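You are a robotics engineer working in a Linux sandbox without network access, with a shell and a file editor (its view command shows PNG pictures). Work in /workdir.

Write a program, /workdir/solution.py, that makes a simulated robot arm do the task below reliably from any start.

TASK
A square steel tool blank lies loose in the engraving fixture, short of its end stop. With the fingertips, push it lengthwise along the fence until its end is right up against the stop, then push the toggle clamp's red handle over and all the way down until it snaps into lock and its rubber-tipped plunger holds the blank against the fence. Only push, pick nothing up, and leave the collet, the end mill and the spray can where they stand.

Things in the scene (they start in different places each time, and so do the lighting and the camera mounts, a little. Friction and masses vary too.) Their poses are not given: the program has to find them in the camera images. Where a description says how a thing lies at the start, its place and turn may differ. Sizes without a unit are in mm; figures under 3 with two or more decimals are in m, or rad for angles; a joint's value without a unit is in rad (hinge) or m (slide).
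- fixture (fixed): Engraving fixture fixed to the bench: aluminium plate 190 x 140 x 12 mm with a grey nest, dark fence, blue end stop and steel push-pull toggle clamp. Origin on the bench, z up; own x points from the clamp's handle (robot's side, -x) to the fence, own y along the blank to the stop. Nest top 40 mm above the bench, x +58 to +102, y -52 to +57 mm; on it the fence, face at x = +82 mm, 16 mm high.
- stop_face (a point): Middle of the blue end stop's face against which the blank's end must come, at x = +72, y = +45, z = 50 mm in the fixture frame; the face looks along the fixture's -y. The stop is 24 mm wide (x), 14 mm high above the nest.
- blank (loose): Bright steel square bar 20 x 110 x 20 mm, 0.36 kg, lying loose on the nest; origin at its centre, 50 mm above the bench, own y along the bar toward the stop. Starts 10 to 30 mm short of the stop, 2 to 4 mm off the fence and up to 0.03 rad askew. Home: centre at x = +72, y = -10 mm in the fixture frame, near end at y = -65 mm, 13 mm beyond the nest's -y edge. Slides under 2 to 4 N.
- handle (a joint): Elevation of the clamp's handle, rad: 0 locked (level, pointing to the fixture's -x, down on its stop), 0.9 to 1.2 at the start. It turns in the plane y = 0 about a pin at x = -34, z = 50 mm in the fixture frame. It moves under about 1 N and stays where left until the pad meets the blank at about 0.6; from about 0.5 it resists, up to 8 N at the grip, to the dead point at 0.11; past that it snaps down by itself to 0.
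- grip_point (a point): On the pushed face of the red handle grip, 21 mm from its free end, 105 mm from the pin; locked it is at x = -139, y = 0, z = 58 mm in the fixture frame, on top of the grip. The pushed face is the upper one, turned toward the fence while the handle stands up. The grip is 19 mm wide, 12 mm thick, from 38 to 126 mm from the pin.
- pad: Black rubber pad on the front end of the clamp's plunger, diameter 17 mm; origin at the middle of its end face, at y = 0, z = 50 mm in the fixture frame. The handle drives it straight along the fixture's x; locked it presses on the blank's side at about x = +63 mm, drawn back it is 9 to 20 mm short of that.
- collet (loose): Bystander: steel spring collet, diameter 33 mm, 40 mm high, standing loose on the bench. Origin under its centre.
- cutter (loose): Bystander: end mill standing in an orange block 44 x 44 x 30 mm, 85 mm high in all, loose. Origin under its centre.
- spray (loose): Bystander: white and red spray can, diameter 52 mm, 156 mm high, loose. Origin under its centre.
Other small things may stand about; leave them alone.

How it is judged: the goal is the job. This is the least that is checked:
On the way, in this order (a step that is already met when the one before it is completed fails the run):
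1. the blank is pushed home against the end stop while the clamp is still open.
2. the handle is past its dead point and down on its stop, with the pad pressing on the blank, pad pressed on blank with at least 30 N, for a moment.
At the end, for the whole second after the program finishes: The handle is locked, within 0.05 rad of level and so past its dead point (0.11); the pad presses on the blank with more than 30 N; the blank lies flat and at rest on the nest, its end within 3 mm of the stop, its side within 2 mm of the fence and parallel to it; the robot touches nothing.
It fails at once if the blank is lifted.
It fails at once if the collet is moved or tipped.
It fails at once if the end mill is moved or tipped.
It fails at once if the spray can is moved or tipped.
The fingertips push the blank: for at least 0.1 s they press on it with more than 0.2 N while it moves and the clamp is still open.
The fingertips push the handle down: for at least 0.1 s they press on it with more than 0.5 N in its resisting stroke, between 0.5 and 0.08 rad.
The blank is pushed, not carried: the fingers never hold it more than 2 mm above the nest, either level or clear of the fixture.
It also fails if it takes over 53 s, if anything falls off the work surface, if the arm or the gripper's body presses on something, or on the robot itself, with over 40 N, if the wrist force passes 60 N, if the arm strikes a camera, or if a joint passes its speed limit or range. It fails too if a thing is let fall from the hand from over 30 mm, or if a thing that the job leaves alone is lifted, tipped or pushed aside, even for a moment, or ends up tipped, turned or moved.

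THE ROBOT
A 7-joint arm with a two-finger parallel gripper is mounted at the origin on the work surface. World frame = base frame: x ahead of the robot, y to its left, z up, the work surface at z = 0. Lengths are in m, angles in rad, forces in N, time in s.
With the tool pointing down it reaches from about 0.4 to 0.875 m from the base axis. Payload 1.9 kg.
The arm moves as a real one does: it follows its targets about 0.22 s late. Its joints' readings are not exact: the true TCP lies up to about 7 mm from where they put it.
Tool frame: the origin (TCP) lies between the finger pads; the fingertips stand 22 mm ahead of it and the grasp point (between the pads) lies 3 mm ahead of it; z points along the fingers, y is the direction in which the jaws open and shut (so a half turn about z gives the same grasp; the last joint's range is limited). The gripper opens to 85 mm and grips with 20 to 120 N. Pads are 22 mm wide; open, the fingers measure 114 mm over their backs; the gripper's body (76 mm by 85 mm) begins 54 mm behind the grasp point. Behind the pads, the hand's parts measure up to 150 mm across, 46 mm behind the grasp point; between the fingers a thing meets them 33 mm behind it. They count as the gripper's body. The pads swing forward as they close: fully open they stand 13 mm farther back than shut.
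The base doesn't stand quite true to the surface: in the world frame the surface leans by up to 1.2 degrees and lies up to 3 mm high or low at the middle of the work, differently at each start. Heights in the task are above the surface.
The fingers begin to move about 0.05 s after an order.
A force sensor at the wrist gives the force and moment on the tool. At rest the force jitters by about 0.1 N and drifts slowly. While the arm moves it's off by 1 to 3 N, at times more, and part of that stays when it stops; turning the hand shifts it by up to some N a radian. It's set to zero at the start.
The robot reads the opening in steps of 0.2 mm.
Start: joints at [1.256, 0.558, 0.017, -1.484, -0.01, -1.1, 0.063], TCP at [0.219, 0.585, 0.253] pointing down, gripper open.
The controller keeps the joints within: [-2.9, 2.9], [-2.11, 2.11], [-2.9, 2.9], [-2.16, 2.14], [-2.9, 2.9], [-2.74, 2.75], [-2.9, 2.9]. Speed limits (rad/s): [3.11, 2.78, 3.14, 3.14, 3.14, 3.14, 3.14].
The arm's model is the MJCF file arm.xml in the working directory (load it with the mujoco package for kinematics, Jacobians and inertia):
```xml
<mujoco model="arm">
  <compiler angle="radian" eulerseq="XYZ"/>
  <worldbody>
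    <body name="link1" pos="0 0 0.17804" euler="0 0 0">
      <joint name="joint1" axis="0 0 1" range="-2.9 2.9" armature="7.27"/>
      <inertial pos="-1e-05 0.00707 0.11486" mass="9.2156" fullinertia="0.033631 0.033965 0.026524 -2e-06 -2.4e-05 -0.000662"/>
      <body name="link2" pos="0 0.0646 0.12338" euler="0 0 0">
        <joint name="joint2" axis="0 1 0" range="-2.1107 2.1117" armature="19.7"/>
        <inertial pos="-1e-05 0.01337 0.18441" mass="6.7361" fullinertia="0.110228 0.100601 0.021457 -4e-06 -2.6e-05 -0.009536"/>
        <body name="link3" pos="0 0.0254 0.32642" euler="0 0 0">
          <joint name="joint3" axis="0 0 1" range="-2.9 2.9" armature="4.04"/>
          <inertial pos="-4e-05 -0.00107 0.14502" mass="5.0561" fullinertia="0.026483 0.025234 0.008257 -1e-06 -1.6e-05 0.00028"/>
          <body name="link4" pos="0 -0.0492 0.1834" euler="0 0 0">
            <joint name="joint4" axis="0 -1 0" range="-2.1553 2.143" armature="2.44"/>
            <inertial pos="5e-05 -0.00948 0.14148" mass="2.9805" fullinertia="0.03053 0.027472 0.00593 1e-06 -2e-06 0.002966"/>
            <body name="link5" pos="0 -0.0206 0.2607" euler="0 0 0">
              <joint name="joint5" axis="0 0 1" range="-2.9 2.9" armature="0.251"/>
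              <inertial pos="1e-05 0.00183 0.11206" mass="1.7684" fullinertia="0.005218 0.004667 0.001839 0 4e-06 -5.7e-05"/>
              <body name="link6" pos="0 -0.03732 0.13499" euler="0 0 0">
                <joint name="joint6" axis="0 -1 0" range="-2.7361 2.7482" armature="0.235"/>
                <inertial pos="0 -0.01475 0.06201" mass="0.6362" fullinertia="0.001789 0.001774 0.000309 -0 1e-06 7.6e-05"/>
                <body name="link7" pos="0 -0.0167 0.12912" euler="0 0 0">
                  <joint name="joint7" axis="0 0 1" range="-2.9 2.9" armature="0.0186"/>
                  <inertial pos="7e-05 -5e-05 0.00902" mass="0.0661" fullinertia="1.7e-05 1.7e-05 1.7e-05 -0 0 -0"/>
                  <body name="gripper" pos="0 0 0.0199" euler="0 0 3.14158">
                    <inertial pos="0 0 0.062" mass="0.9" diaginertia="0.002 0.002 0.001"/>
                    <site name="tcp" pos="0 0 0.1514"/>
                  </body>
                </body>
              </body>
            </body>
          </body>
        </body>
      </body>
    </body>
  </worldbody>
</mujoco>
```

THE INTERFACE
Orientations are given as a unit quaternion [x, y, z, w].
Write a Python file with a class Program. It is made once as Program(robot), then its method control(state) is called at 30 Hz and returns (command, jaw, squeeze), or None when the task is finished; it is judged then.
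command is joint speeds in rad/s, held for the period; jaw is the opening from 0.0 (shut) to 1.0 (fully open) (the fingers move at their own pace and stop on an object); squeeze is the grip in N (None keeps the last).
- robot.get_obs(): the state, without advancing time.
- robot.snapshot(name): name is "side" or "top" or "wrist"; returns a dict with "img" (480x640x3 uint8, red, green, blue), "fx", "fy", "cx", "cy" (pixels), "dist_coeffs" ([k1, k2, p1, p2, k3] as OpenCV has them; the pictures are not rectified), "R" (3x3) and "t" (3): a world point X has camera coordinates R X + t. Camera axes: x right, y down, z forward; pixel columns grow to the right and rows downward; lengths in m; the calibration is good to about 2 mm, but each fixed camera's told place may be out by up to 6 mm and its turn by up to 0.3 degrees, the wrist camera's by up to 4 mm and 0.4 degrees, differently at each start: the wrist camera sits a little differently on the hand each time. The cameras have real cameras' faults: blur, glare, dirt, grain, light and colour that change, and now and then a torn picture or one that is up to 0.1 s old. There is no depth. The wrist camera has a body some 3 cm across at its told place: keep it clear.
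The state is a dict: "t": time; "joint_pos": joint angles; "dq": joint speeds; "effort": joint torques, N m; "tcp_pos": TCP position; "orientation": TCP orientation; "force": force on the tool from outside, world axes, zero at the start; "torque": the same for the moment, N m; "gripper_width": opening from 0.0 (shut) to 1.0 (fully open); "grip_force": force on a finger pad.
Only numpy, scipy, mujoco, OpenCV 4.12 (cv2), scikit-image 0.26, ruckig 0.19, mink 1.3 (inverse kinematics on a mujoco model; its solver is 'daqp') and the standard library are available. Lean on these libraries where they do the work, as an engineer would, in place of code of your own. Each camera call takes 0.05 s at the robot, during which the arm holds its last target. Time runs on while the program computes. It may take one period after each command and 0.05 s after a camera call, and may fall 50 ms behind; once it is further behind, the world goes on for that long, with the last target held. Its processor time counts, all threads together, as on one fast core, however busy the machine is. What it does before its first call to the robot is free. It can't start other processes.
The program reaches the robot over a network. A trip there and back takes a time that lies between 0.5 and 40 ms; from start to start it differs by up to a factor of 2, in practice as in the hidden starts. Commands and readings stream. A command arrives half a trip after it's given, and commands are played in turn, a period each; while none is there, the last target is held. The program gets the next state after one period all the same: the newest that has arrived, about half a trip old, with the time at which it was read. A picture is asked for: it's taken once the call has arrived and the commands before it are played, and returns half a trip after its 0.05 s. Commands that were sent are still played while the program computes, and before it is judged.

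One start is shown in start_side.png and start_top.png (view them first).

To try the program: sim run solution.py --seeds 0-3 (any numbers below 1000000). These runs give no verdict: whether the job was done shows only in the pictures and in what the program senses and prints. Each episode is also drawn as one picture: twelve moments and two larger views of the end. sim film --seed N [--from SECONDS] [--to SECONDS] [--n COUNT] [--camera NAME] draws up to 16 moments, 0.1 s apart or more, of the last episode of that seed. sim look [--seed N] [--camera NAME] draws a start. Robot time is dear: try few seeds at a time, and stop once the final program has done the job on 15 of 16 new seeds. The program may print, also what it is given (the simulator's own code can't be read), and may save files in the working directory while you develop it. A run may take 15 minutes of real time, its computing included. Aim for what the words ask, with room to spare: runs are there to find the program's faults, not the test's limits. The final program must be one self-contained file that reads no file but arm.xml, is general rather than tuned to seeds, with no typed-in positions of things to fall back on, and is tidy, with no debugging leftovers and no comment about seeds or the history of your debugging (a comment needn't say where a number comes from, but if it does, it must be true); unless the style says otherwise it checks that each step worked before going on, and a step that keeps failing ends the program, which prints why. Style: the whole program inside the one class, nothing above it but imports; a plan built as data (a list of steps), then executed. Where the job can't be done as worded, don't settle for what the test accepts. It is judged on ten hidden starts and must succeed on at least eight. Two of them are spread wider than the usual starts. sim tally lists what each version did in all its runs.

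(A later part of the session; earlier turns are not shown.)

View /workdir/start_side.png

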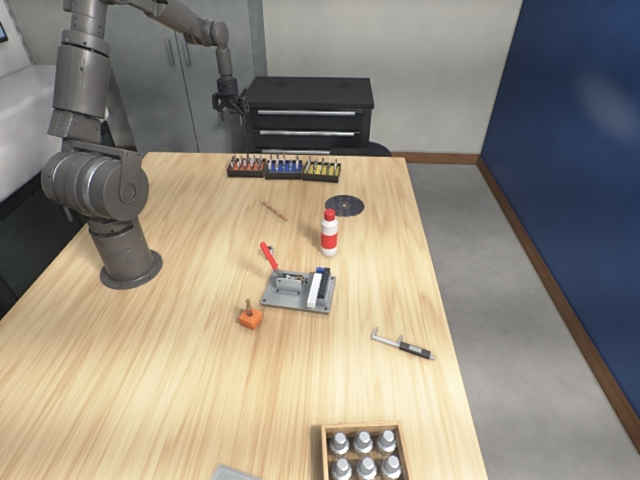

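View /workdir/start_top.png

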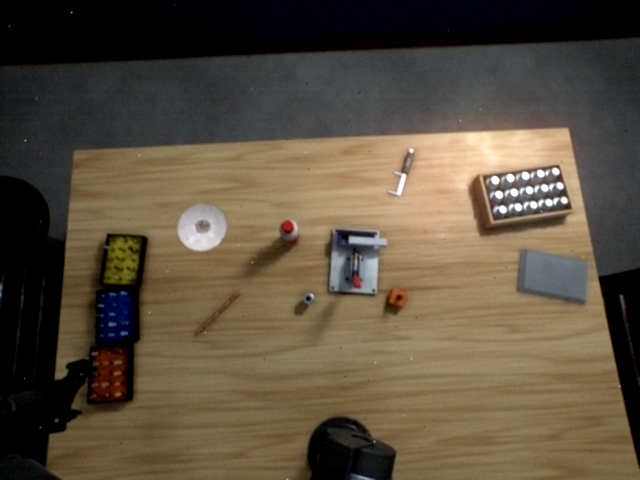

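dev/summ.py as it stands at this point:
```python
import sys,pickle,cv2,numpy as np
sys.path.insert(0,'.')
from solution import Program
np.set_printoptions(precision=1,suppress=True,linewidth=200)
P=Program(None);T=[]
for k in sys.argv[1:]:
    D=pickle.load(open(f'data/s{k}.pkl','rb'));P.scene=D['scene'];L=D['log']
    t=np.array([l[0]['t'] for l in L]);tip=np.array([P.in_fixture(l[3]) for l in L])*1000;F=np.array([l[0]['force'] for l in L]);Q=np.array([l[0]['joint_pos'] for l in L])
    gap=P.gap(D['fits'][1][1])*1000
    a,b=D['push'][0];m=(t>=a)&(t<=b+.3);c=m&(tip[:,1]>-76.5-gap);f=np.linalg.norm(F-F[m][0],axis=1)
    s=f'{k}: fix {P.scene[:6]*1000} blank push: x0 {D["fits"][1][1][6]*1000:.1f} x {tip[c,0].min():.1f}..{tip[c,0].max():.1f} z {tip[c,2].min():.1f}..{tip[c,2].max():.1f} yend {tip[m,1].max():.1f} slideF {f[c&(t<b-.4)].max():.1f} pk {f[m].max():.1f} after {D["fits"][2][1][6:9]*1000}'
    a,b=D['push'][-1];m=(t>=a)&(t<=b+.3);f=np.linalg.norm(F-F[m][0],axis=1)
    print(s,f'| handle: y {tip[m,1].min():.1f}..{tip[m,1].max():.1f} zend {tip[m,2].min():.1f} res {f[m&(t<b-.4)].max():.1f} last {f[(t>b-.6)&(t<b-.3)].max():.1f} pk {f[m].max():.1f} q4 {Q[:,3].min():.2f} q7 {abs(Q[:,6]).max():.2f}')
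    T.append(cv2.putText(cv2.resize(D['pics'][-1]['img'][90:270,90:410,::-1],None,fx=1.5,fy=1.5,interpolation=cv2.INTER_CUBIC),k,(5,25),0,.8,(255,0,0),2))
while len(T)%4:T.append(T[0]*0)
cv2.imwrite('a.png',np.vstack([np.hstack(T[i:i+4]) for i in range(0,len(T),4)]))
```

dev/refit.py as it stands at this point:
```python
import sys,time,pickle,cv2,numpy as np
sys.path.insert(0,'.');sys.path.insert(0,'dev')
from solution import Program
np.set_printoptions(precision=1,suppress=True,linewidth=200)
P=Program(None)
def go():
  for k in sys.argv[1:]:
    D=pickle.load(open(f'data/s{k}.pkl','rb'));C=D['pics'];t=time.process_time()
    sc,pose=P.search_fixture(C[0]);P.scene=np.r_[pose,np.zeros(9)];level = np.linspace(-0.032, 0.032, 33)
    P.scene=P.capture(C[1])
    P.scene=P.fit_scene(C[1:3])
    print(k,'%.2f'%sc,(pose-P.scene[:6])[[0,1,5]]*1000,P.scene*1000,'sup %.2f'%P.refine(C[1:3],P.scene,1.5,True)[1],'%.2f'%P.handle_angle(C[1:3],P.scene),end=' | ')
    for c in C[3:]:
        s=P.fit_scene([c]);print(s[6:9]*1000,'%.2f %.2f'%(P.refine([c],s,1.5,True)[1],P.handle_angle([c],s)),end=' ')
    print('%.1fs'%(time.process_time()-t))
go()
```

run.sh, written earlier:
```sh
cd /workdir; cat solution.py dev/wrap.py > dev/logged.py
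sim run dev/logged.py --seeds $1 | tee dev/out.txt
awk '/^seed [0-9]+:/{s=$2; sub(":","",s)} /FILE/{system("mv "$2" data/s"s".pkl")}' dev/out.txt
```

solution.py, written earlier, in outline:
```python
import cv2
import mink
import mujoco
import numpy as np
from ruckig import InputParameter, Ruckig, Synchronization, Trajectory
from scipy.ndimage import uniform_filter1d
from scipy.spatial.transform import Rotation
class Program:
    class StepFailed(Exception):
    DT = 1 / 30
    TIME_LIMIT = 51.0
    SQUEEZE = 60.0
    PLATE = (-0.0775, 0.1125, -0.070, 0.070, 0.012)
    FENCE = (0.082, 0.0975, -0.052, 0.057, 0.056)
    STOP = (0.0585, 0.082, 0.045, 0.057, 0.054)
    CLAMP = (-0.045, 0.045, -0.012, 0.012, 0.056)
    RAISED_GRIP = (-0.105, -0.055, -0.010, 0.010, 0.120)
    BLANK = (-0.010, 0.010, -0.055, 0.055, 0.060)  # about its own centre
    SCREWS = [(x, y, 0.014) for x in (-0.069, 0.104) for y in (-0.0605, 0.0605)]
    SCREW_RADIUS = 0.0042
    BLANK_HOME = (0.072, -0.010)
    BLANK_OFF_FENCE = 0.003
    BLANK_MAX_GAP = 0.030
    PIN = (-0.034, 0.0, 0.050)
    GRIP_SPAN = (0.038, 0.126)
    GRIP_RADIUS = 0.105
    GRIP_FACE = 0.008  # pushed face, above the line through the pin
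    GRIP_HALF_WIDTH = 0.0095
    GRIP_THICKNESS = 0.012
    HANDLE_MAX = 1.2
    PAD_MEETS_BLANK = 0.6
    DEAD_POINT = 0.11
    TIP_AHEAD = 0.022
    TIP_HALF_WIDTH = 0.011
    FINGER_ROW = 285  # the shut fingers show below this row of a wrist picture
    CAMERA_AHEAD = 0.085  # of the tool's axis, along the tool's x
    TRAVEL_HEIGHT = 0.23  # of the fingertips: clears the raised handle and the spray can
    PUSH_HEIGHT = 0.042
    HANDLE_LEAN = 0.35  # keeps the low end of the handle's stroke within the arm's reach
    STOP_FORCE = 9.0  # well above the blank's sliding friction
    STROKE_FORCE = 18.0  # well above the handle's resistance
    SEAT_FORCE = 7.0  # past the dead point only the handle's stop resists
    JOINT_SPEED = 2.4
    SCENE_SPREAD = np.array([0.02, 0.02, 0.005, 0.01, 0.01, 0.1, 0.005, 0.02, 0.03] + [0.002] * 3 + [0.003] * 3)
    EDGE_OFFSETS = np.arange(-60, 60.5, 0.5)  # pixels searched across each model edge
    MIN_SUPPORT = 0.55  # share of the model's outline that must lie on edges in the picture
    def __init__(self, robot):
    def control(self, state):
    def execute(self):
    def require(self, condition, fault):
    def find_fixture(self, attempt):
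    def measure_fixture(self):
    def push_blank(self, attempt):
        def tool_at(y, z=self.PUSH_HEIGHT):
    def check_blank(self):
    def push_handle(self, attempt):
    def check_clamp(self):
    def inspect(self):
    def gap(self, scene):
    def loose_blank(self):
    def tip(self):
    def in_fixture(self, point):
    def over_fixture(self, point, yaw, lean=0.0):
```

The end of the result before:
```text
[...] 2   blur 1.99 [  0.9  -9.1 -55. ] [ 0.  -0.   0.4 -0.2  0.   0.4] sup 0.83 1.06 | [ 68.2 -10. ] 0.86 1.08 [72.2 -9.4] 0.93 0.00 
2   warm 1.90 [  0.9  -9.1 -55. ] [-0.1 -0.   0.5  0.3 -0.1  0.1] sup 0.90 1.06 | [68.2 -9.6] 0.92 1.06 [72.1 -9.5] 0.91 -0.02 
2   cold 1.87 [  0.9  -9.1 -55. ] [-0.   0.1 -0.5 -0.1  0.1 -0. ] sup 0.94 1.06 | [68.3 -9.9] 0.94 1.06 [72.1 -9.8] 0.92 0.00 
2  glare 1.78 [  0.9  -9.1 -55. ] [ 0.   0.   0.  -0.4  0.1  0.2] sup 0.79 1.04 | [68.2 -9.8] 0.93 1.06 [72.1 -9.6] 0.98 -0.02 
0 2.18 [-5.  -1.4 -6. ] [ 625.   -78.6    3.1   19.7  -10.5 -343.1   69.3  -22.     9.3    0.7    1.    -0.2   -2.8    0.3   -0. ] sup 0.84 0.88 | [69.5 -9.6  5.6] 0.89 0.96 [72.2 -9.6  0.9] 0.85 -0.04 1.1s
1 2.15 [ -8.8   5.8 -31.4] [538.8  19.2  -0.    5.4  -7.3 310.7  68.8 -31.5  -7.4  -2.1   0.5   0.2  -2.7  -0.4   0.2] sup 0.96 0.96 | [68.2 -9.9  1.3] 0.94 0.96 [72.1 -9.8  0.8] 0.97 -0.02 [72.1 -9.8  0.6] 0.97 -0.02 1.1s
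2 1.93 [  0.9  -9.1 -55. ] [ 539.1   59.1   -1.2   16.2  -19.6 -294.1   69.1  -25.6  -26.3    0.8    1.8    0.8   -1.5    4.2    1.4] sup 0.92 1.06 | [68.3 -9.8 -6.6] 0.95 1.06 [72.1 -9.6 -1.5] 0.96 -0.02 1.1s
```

```bash
cd /workdir; bash dev/run.sh 11,12,18,28 | grep -v FILE; python dev/summ.py 11 12 18 28; python dev/refit.py 11 12 18 28
```

View /workdir/a.png

```text
seed 11: ran (31.37 s, 1.17 s of it while the program computed)
  peaks (forces smoothed over 0.04 s; joint_speed as a share of its limit): {'wrist_N': 12.83, 'joint_speed': 0.6}
  printed:
    Blank 11.8 mm from the stop, handle at 0.92 rad.
    Blank -0.3 mm from the stop.
    Handle at 0.00 rad, blank -0.1 mm from the stop and 0.2 mm off the fence.
    Done: the blank is home and the clamp is locked.
seed 12: ran (31.42 s, 0.79 s of it while the program computed)
  peaks (forces smoothed over 0.04 s; joint_speed as a share of its limit): {'wrist_N': 14.46, 'joint_speed': 0.59}
  printed:
    Blank 26.1 mm from the stop, handle at 1.18 rad.
    Blank 0.1 mm from the stop.
    Handle at 0.00 rad, blank 0.1 mm from the stop and -0.2 mm off the fence.
    Done: the blank is home and the clamp is locked.
seed 18: ran (31.73 s, 1.07 s of it while the program computed)
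  peaks (forces smoothed over 0.04 s; joint_speed as a share of its limit): {'wrist_N': 11.96, 'joint_speed': 0.6}
  printed:
    Blank 19.1 mm from the stop, handle at 1.08 rad.
    Blank 0.2 mm from the stop.
    Handle at -0.02 rad, blank -0.1 mm from the stop and 0.4 mm off the fence.
    Done: the blank is home and the clamp is locked.
seed 28: ran (30.75 s, 0.65 s of it while the program computed)
  peaks (forces smoothed over 0.04 s; joint_speed as a share of its limit): {'wrist_N': 14.91, 'joint_speed': 0.59}
  printed:
    Blank 24.1 mm from the stop, handle at 1.00 rad.
    Blank 0.1 mm from the stop.
    Handle at 0.00 rad, blank 0.4 mm from the stop and -0.2 mm off the fence.
    Done: the blank is home and the clamp is locked.
seed 11 drawn, picture: /workdir/pics/film_11_11.png
seed 12 drawn, picture: /workdir/pics/film_11_12.png
seed 18 drawn, picture: /workdir/pics/film_11_18.png
seed 28 drawn, picture: /workdir/pics/film_11_28.png
4 run
11: fix [ 542.2   22.6   -3.7   -1.9  -25.1 -335.4] blank push: x0 68.0 x 67.8..68.0 z 42.8..42.8 yend -77.2 slideF 1.1 pk 9.2 after [67.  -9.7 -7.5] | handle: y -2.6..0.6 zend 65.2 res 8.7 last 0.4 pk 13.8 q4 -1.92 q7 1.99
12: fix [ 477.   206.5    0.1   -1.7  -27.5 -230.9] blank push: x0 68.8 x 68.4..68.6 z 42.7..42.7 yend -77.5 slideF 1.2 pk 10.8 after [ 67.9 -10.1   1.2] | handle: y -2.7..0.6 zend 62.4 res 8.3 last 0.5 pk 14.6 q4 -1.98 q7 2.27
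18: fix [ 600.    75.5    4.6   12.2  -26.8 -301. ] blank push: x0 69.2 x 69.7..69.9 z 42.8..42.9 yend -77.3 slideF 1.1 pk 11.4 after [ 69.7 -10.2  -1.8] | handle: y -2.9..0.7 zend 62.4 res 9.6 last 0.5 pk 12.1 q4 -1.74 q7 2.06
28: fix [ 506.6  143.4    0.6    5.7  -23.4 -333.1] blank push: x0 68.4 x 69.4..69.6 z 42.7..42.7 yend -77.7 slideF 1.3 pk 10.5 after [ 69.8 -10.1   7.7] | handle: y -2.3..0.6 zend 65.9 res 8.3 last 0.4 pk 15.1 q4 -1.95 q7 2.27
11 1.71 [-17.2  -2.6 -13.7] [ 542.2   22.6   -3.7   -1.9  -25.1 -335.4   68.   -21.8  -24.4    1.8    1.7    1.2   -3.2    3.8    1. ] sup 0.94 0.92 | [67.  -9.7 -7.5] 0.94 0.98 [71.8 -9.9 -3.3] 0.95 0.00 1.1s
12 1.75 [ -7.   -1.5 -48.4] [ 477.   206.5    0.1   -1.7  -27.5 -230.9   68.8  -36.1  -24.8    0.6   -1.3   -0.5    0.4   -1.4   -0.7] sup 0.94 1.18 | [ 67.9 -10.1   1.2] 0.94 1.20 [ 72.2 -10.1  -5.3] 0.98 0.00 1.0s
18 1.95 [ -5.   -5.5 -48. ] [ 600.    75.5    4.6   12.2  -26.8 -301.    69.2  -29.1   -0.5    1.4    1.9   -0.1   -0.2    0.6   -0. ] sup 0.93 1.08 | [ 69.7 -10.2  -1.8] 0.96 1.10 [71.6 -9.9 -5.3] 0.97 -0.02 0.9s
28 1.96 [-11.6  -3.4 -85.7] [ 506.6  143.4    0.6    5.7  -23.4 -333.1   68.4  -34.1   26.1   -0.8   -2.1   -0.8    3.3    1.3    0.5] sup 0.95 1.00 | [ 69.8 -10.1   7.7] 0.95 1.02 [ 72.2 -10.4  -0.7] 0.98 0.00 1.0s
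```

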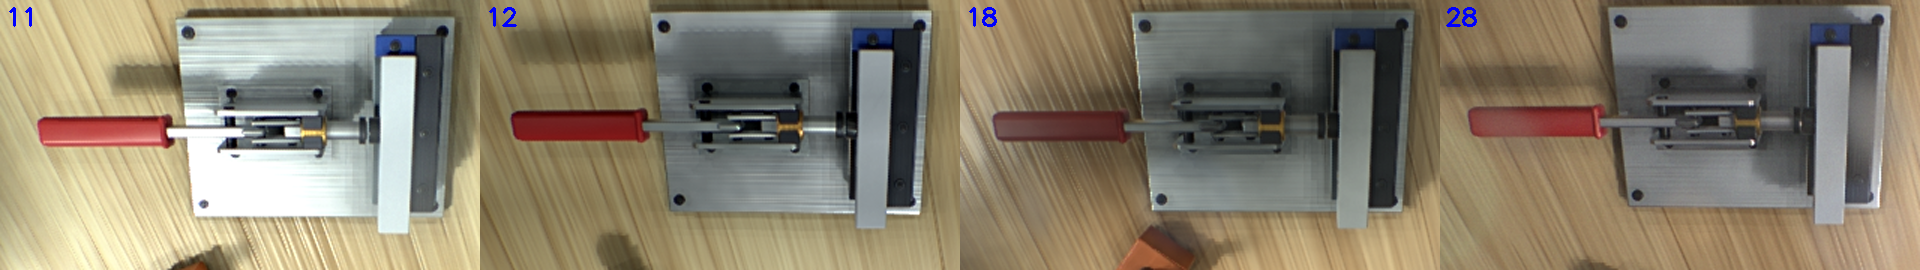

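```bash
cd /workdir; cat > dev/kin.py <<'E'
import sys,numpy as np
sys.path.insert(0,'.')
from solution import Program
from scipy.spatial.transform import Rotation as Ro
np.set_printoptions(precision=2,suppress=True,linewidth=200)
for x,y,w in [(.44,0,0),(.42,.25,-.5),(.42,-.25,.5),(.45,.3,-.6),(.72,.15,.4),(.72,-.2,-.5),(.5,.2,.6),(.5,-.2,-.7)]:
    P=Program(None);P.require=lambda *a:None
    P.target.update(np.array([1.256,0.558,0.017,-1.484,-0.01,-1.1,0.063]))
    def st():
        T=P.target.get_transform_frame_to_world('tcp','site').as_matrix()
        P.state=dict(tcp_pos=T[:3,3],orientation=Ro.from_matrix(T[:3,:3]).as_quat(),force=np.zeros(3))
    st();P.tool=np.r_[P.tip(),1.21,0];P.scene=np.r_[x,y,0,0,0,w,.069,-.03,np.zeros(7)];P.handle=1.;P.snapshot=lambda n:None
    out=[];Q=[];V=[]
    for g in [P.look(-1,.075),P.look(1,.075),P.push_blank(0),P.look(1,.045),P.push_handle(0),P.look(1,.045)]:
        e=a=0
        for v in g:
            st();e=max(e,np.linalg.norm(P.tip()-P.tool[:3]));a=max(a,(Ro.from_quat(P.state['orientation'])*Ro.from_euler('ZYX',[*P.tool[3:],np.pi]).inv()).magnitude());Q.append(P.target.q);V.append(v)
        out.append('%.1f/%.2f'%(e*1000,a))
    print((x,y,w),out,np.abs(Q).max(0),'%.1f'%np.abs(V).max())
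E
python dev/kin.py
```

```text
(0.44, 0, 0) ['0.0/0.00', '0.0/0.00', '0.0/0.00', '0.0/0.00', '0.3/0.00', '0.3/0.00'] [1.27 0.7  0.38 2.12 0.36 1.27 1.73] 2.2
(0.42, 0.25, -0.5) ['0.0/0.00', '0.0/0.00', '0.2/0.00', '0.0/0.00', '0.0/0.00', '0.0/0.00'] [1.27 0.64 0.22 2.12 0.49 1.22 2.58] 2.0
(0.42, -0.25, 0.5) ['0.0/0.00', '0.0/0.00', '0.0/0.00', '0.0/0.00', '0.0/0.00', '0.0/0.00'] [1.27 0.81 0.04 2.12 0.49 1.15 2.56] 2.3
(0.45, 0.3, -0.6) ['0.0/0.00', '0.0/0.00', '0.0/0.00', '0.0/0.00', '0.0/0.00', '0.0/0.00'] [1.27 0.69 0.   2.12 0.49 1.25 2.73] 1.9
(0.72, 0.15, 0.4) ['0.0/0.00', '0.0/0.00', '0.0/0.00', '0.0/0.00', '0.0/0.00', '0.0/0.00'] [1.27 1.19 0.   1.57 0.15 1.74 1.85] 2.0
(0.72, -0.2, -0.5) ['0.0/0.00', '0.0/0.00', '0.0/0.00', '0.0/0.00', '0.0/0.00', '0.0/0.00'] [1.27 1.08 0.   1.8  0.1  1.79 1.84] 2.0
(0.5, 0.2, 0.6) ['0.0/0.00', '0.0/0.00', '0.0/0.00', '0.0/0.00', '0.0/0.00', '0.0/0.00'] [1.27 0.83 0.   1.98 0.16 1.37 1.89] 2.2
(0.5, -0.2, -0.7) ['0.0/0.00', '0.0/0.00', '0.0/0.00', '0.0/0.00', '0.0/0.00', '0.0/0.00'] [1.27 0.74 0.   2.02 0.18 1.38 1.93] 2.1
```

```bash
cd /workdir; awk 'length>120' solution.py; md5sum solution.py; sim run solution.py --seeds 5001-5008
```

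```text
c96938ba5a3e94e001b107692e525b05  solution.py
seed 5001: ran (30.48 s, 0.65 s of it while the program computed)
  peaks (forces smoothed over 0.04 s; joint_speed as a share of its limit): {'wrist_N': 13.15, 'joint_speed': 0.61}
  printed:
    Blank 18.7 mm from the stop, handle at 0.96 rad.
    Blank 0.6 mm from the stop.
    Handle at -0.02 rad, blank 0.3 mm from the stop and -0.5 mm off the fence.
    Done: the blank is home and the clamp is locked.
seed 5002: ran (30.16 s, 0.42 s of it while the program computed)
  peaks (forces smoothed over 0.04 s; joint_speed as a share of its limit): {'wrist_N': 12.93, 'joint_speed': 0.6}
  printed:
    Blank 24.9 mm from the stop, handle at 1.14 rad.
    Blank 0.2 mm from the stop.
    Handle at 0.00 rad, blank 0.1 mm from the stop and -0.4 mm off the fence.
    Done: the blank is home and the clamp is locked.
seed 5003: ran (31.97 s, 0.66 s of it while the program computed)
  peaks (forces smoothed over 0.04 s; joint_speed as a share of its limit): {'wrist_N': 11.84, 'joint_speed': 0.61}
  printed:
    Blank 17.7 mm from the stop, handle at 0.98 rad.
    Blank -0.0 mm from the stop.
    Handle at -0.02 rad, blank -0.2 mm from the stop and -0.2 mm off the fence.
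    Done: the blank is home and the clamp is locked.
seed 5004: ran (31.57 s, 0.83 s of it while the program computed)
  peaks (forces smoothed over 0.04 s; joint_speed as a share of its limit): {'wrist_N': 13.99, 'joint_speed': 0.61}
  printed:
    Blank 22.4 mm from the stop, handle at 1.00 rad.
    Blank 0.4 mm from the stop.
    Handle at -0.06 rad, blank 0.3 mm from the stop and 0.5 mm off the fence.
    Done: the blank is home and the clamp is locked.
seed 5005: ran (31.24 s, 1.17 s of it while the program computed)
  peaks (forces smoothed over 0.04 s; joint_speed as a share of its limit): {'wrist_N': 11.53, 'joint_speed': 0.6}
  printed:
    Blank 19.7 mm from the stop, handle at 1.10 rad.
    Blank 0.0 mm from the stop.
    Handle at 0.00 rad, blank 0.2 mm from the stop and -0.3 mm off the fence.
    Done: the blank is home and the clamp is locked.
seed 5006: ran (31.22 s, 0.48 s of it while the program computed)
  peaks (forces smoothed over 0.04 s; joint_speed as a share of its limit): {'wrist_N': 12.82, 'joint_speed': 0.61}
  printed:
    Blank 16.7 mm from the stop, handle at 1.00 rad.
    Blank 0.2 mm from the stop.
    Handle at 0.00 rad, blank 0.2 mm from the stop and -0.0 mm off the fence.
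    Done: the blank is home and the clamp is locked.
seed 5007: ran (31.77 s, 0.81 s of it while the program computed)
  peaks (forces smoothed over 0.04 s; joint_speed as a share of its limit): {'wrist_N': 10.78, 'joint_speed': 0.6}
  printed:
    Blank 13.7 mm from the stop, handle at 1.20 rad.
    Blank -1.1 mm from the stop.
    Handle at -0.04 rad, blank -1.1 mm from the stop and -0.0 mm off the fence.
    Done: the blank is home and the clamp is locked.
seed 5008: ran (30.92 s, 0.66 s of it while the program computed)
  peaks (forces smoothed over 0.04 s; joint_speed as a share of its limit): {'wrist_N': 12.39, 'joint_speed': 0.61}
  printed:
    Blank 23.5 mm from the stop, handle at 1.02 rad.
    Blank 0.1 mm from the stop.
    Handle at 0.00 rad, blank -0.2 mm from the stop and -0.1 mm off the fence.
    Done: the blank is home and the clamp is locked.
seed 5001 drawn, picture: /workdir/pics/film_19_5001.png
seed 5002 drawn, picture: /workdir/pics/film_19_5002.png
seed 5003 drawn, picture: /workdir/pics/film_19_5003.png
seed 5004 drawn, picture: /workdir/pics/film_19_5004.png
seed 5005 drawn, picture: /workdir/pics/film_19_5005.png
seed 5006 drawn, picture: /workdir/pics/film_19_5006.png
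seed 5007 drawn, picture: /workdir/pics/film_19_5007.png
seed 5008 drawn, picture: /workdir/pics/film_19_5008.png
8 run
```

```bash
cd /workdir; sim run solution.py --seeds 5009-5016 | grep -v drawn; python - <<'E'
import cv2,glob,numpy as np
T=[]
for s in range(5001,5017):
    im=cv2.imread(glob.glob(f'pics/film_*_{s}.png')[0])
    T.append(cv2.putText(cv2.resize(im[675:1005,40:480],(480,360)),str(s),(390,25),0,.8,(255,0,0),2))
cv2.imwrite('a.png',np.vstack([np.hstack(T[i:i+4]) for i in range(0,16,4)]))
T=[]
for s in range(5001,5017):
    im=cv2.imread(glob.glob(f'pics/film_*_{s}.png')[0])
    a=im[70:190,90:230];b=im[450+70:450+190,990:1130]
    d=np.clip(cv2.absdiff(a,b).astype(int)*3,0,255).astype(np.uint8)
    T.append(cv2.resize(np.hstack([a,b,d]),None,fx=1.5,fy=1.5,interpolation=cv2.INTER_CUBIC))
T+= [T[0]*0]*2
cv2.imwrite('b.png',np.vstack([np.hstack(T[i:i+3]) for i in range(0,18,3)]))
E
sim tally
```

View /workdir/a.png

View /workdir/b.png

```text
seed 5009: ran (31.2 s, 0.73 s of it while the program computed)
  peaks (forces smoothed over 0.04 s; joint_speed as a share of its limit): {'wrist_N': 13.1, 'joint_speed': 0.6}
  printed:
    Blank 28.3 mm from the stop, handle at 1.16 rad.
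    Blank 0.0 mm from the stop.
    Handle at 0.00 rad, blank 0.2 mm from the stop and 0.2 mm off the fence.
    Done: the blank is home and the clamp is locked.
seed 5010: ran (32.06 s, 0.59 s of it while the program computed)
  peaks (forces smoothed over 0.04 s; joint_speed as a share of its limit): {'wrist_N': 12.43, 'joint_speed': 0.6}
  printed:
    Blank 19.4 mm from the stop, handle at 1.14 rad.
    Blank 0.0 mm from the stop.
    Handle at 0.00 rad, blank -0.1 mm from the stop and -0.7 mm off the fence.
    Done: the blank is home and the clamp is locked.
seed 5011: ran (31.54 s, 0.64 s of it while the program computed)
  peaks (forces smoothed over 0.04 s; joint_speed as a share of its limit): {'wrist_N': 12.58, 'joint_speed': 0.6}
  printed:
    Blank 26.1 mm from the stop, handle at 0.98 rad.
    Blank 0.2 mm from the stop.
    Handle at 0.00 rad, blank 0.4 mm from the stop and -0.3 mm off the fence.
    Done: the blank is home and the clamp is locked.
seed 5012: ran (30.43 s, 0.47 s of it while the program computed)
  peaks (forces smoothed over 0.04 s; joint_speed as a share of its limit): {'wrist_N': 11.62, 'joint_speed': 0.6}
  printed:
    Blank 21.0 mm from the stop, handle at 0.92 rad.
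    Blank 0.0 mm from the stop.
    Handle at -0.02 rad, blank -0.1 mm from the stop and 0.1 mm off the fence.
    Done: the blank is home and the clamp is locked.
seed 5013: ran (30.92 s, 0.33 s of it while the program computed)
  peaks (forces smoothed over 0.04 s; joint_speed as a share of its limit): {'wrist_N': 11.51, 'joint_speed': 0.6}
  printed:
    Blank 27.3 mm from the stop, handle at 1.04 rad.
    Blank 0.1 mm from the stop.
    Handle at 0.02 rad, blank -0.0 mm from the stop and -0.2 mm off the fence.
    Done: the blank is home and the clamp is locked.
seed 5014: ran (30.92 s, 0.25 s of it while the program computed)
  peaks (forces smoothed over 0.04 s; joint_speed as a share of its limit): {'wrist_N': 12.78, 'joint_speed': 0.61}
  printed:
    Blank 12.8 mm from the stop, handle at 0.88 rad.
    Blank 0.1 mm from the stop.
    Handle at 0.00 rad, blank -0.0 mm from the stop and -0.5 mm off the fence.
    Done: the blank is home and the clamp is locked.
seed 5015: ran (31.98 s, 0.65 s of it while the program computed)
  peaks (forces smoothed over 0.04 s; joint_speed as a share of its limit): {'wrist_N': 13.36, 'joint_speed': 0.61}
  printed:
    Blank 15.0 mm from the stop, handle at 1.20 rad.
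    Blank -0.1 mm from the stop.
    Handle at -0.04 rad, blank 0.0 mm from the stop and 0.0 mm off the fence.
    Done: the blank is home and the clamp is locked.
seed 5016: ran (30.84 s, 0.8 s of it while the program computed)
  peaks (forces smoothed over 0.04 s; joint_speed as a share of its limit): {'wrist_N': 15.42, 'joint_speed': 0.61}
  printed:
    Blank 12.9 mm from the stop, handle at 1.20 rad.
    Blank 0.1 mm from the stop.
    Handle at 0.00 rad, blank 0.1 mm from the stop and 0.1 mm off the fence.
    Done: the blank is home and the clamp is locked.
8 run
version 1, dev/probe0.py: 1 runs, on seeds 0; peak wrist force 0 N, highest fall 0 mm, largest shift of a thing to be left alone 0 mm
version 2, dev/probe1.py: 3 runs, on seeds 0-2; peak wrist force 1 N, highest fall 0 mm, largest shift of a thing to be left alone 0 mm
version 3, dev/logged.py: 1 runs, on seeds 1; peak wrist force 36 N, highest fall 0 mm, largest shift of a thing to be left alone 0 mm
version 4, dev/logged.py: 2 runs, on seeds 0,2; peak wrist force 14 N, highest fall 0 mm, largest shift of a thing to be left alone 0 mm
version 5, dev/logged.py: 4 runs, on seeds 11-12,18,28; peak wrist force 15 N, highest fall 0 mm, largest shift of a thing to be left alone 0 mm
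version 6, solution.py as it stands: 16 runs, on seeds 5001-5016; peak wrist force 15 N, highest fall 0 mm, largest shift of a thing to be left alone 0 mm
```

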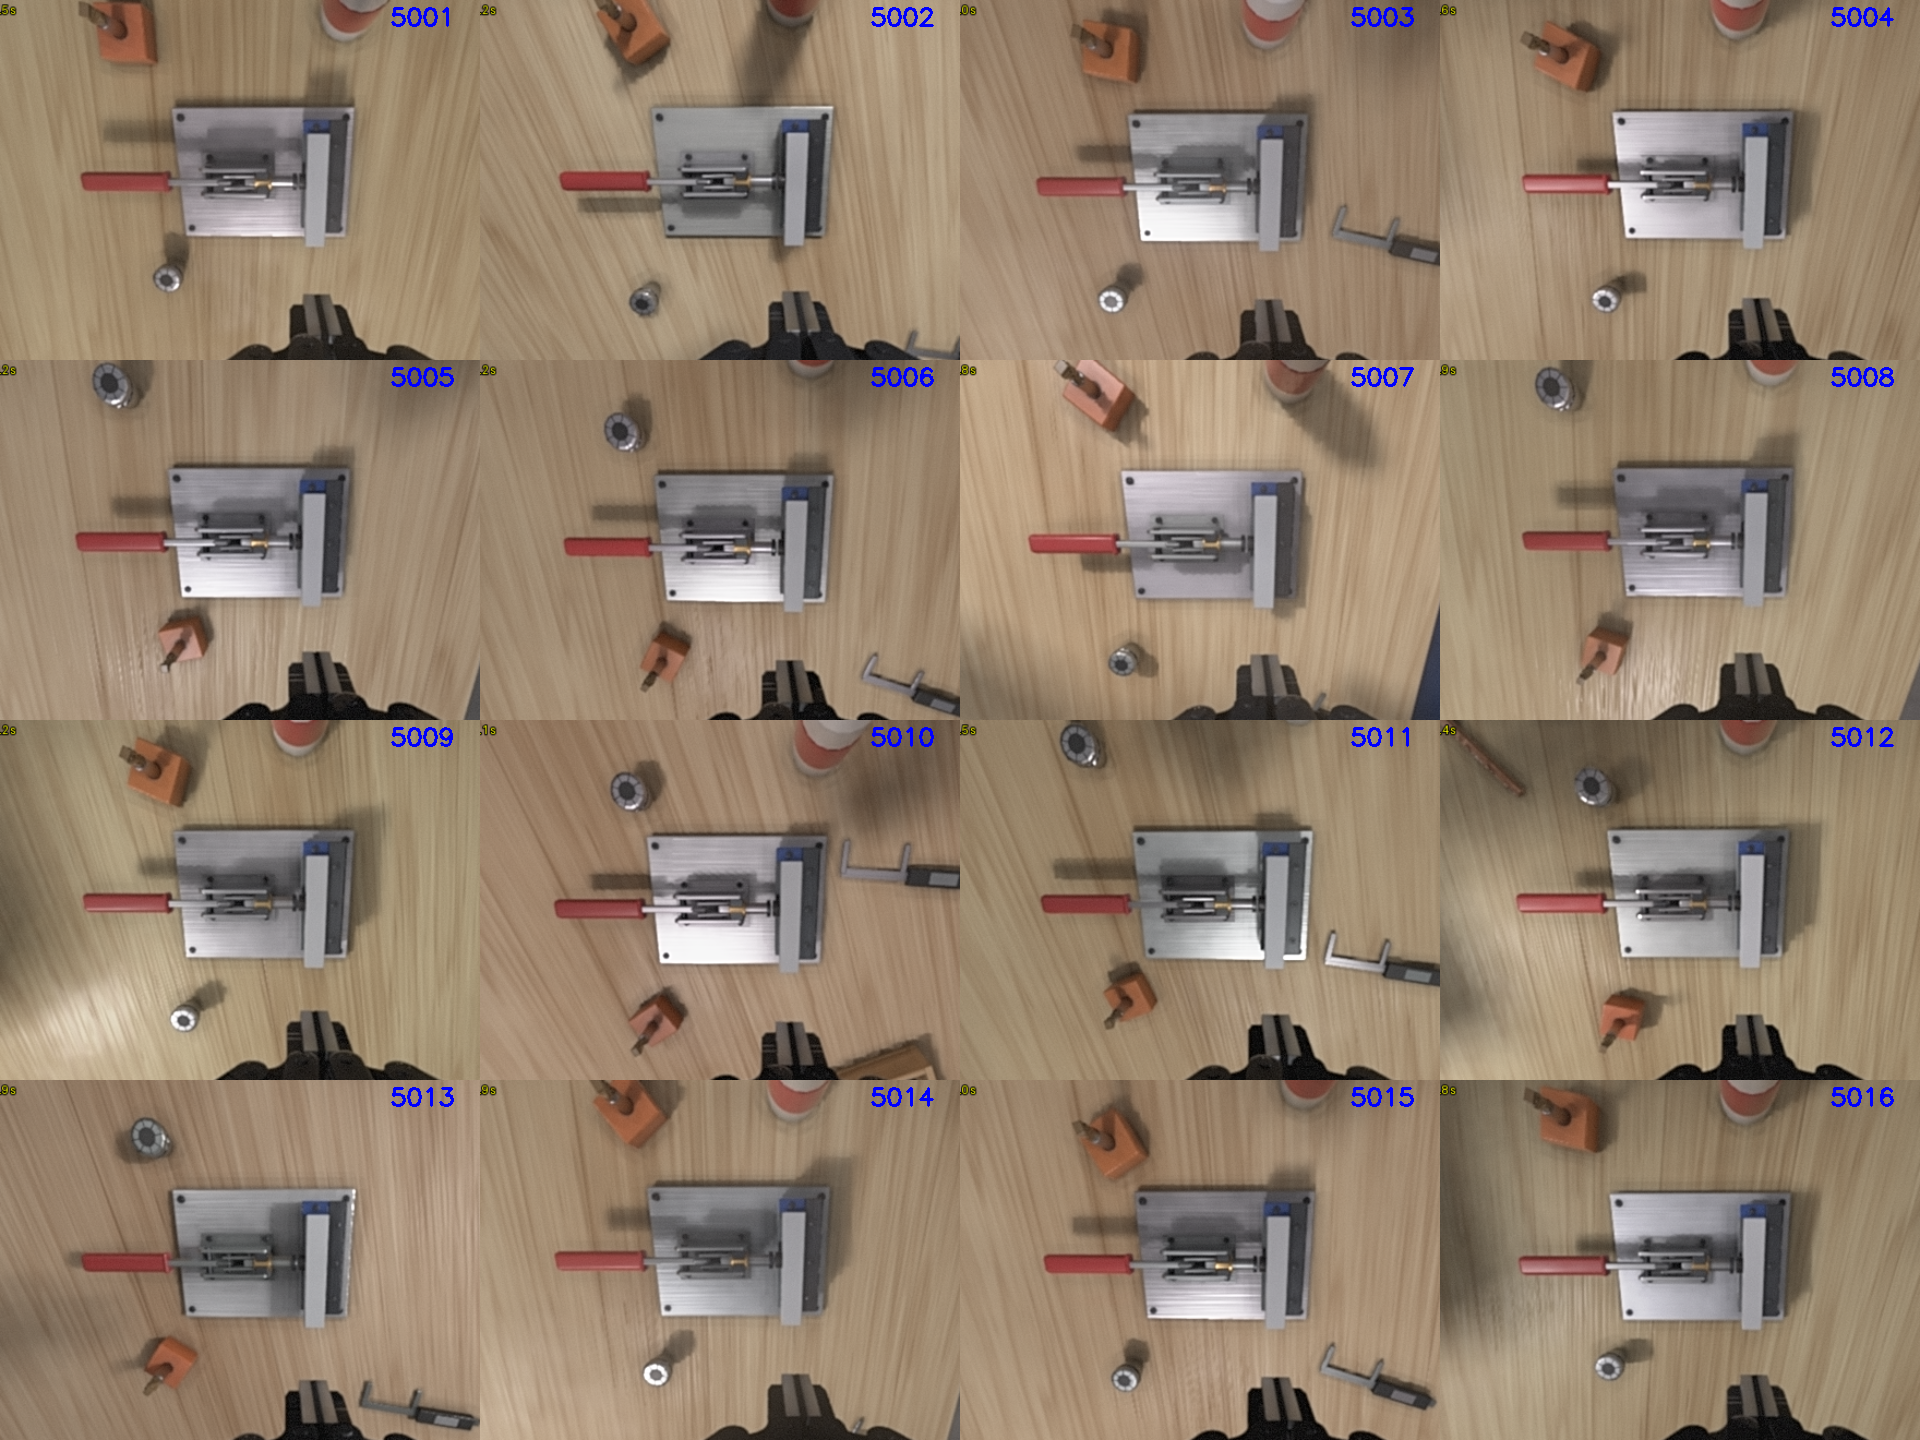

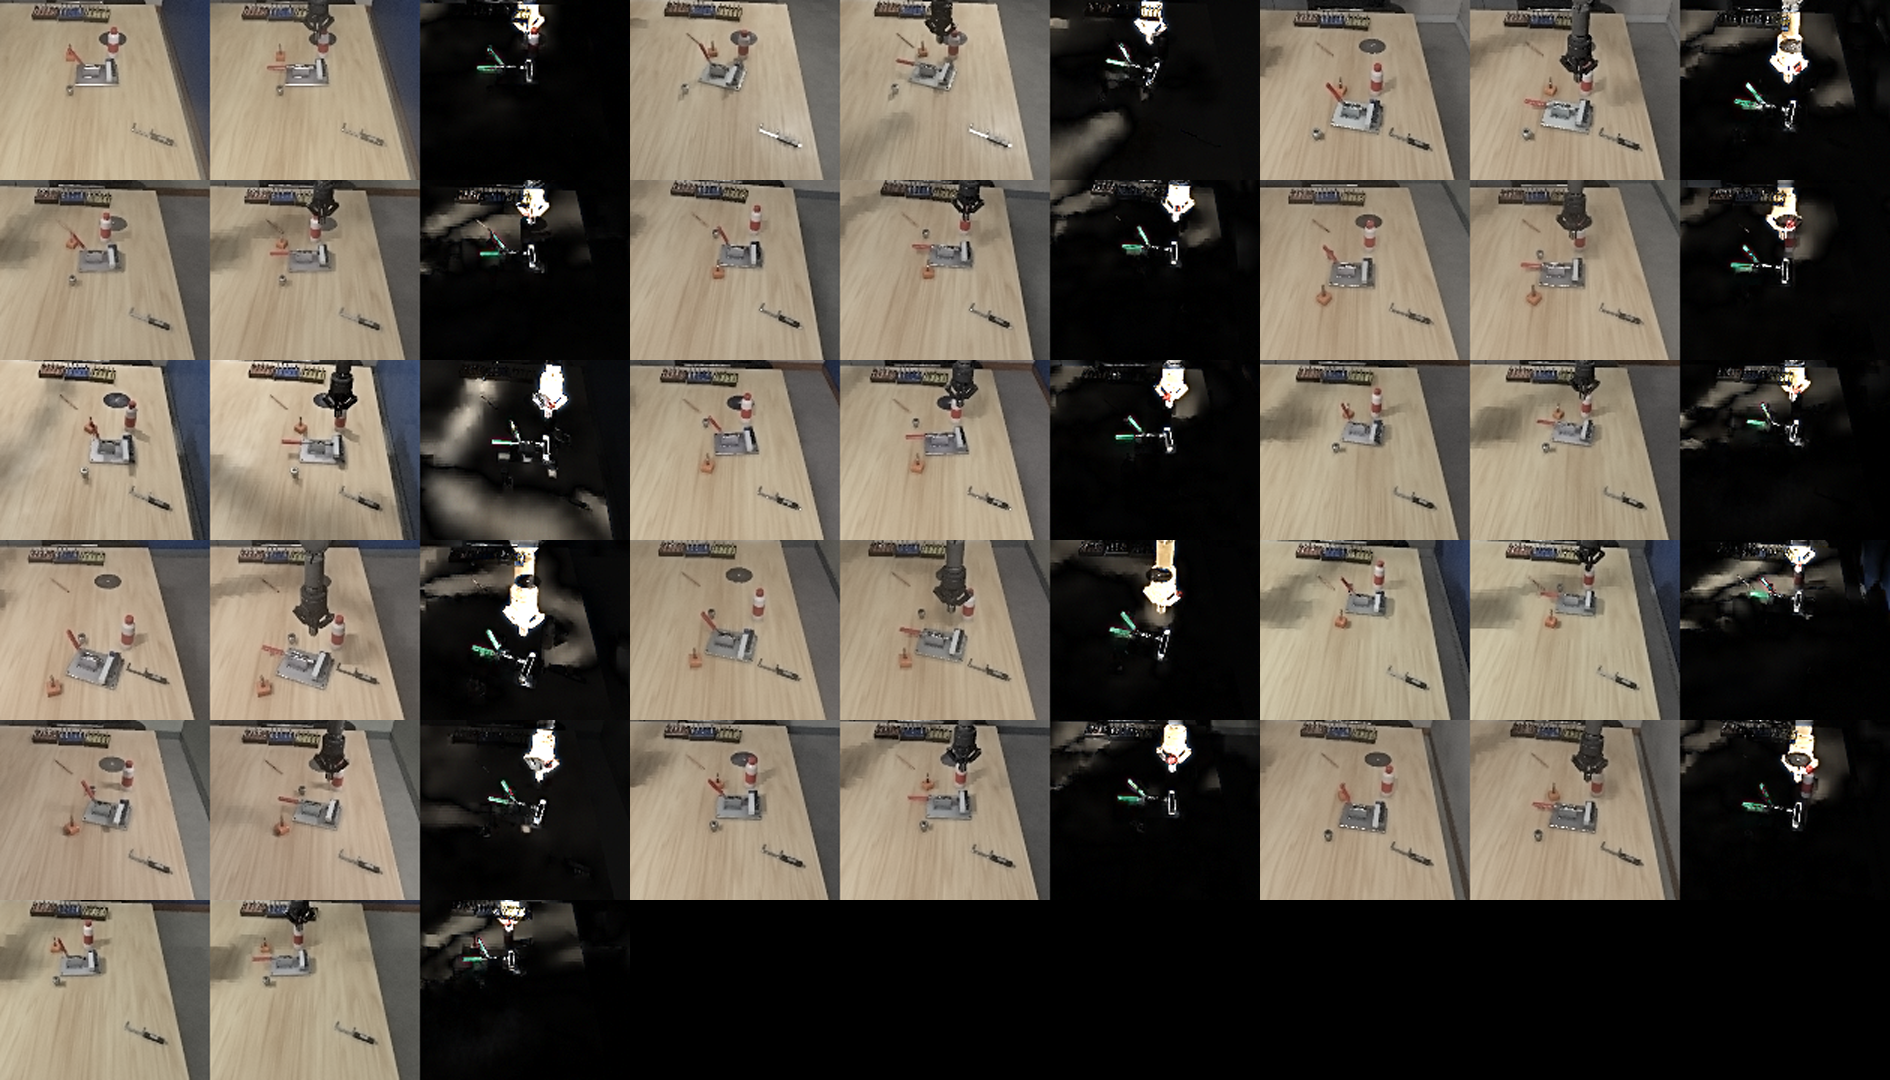

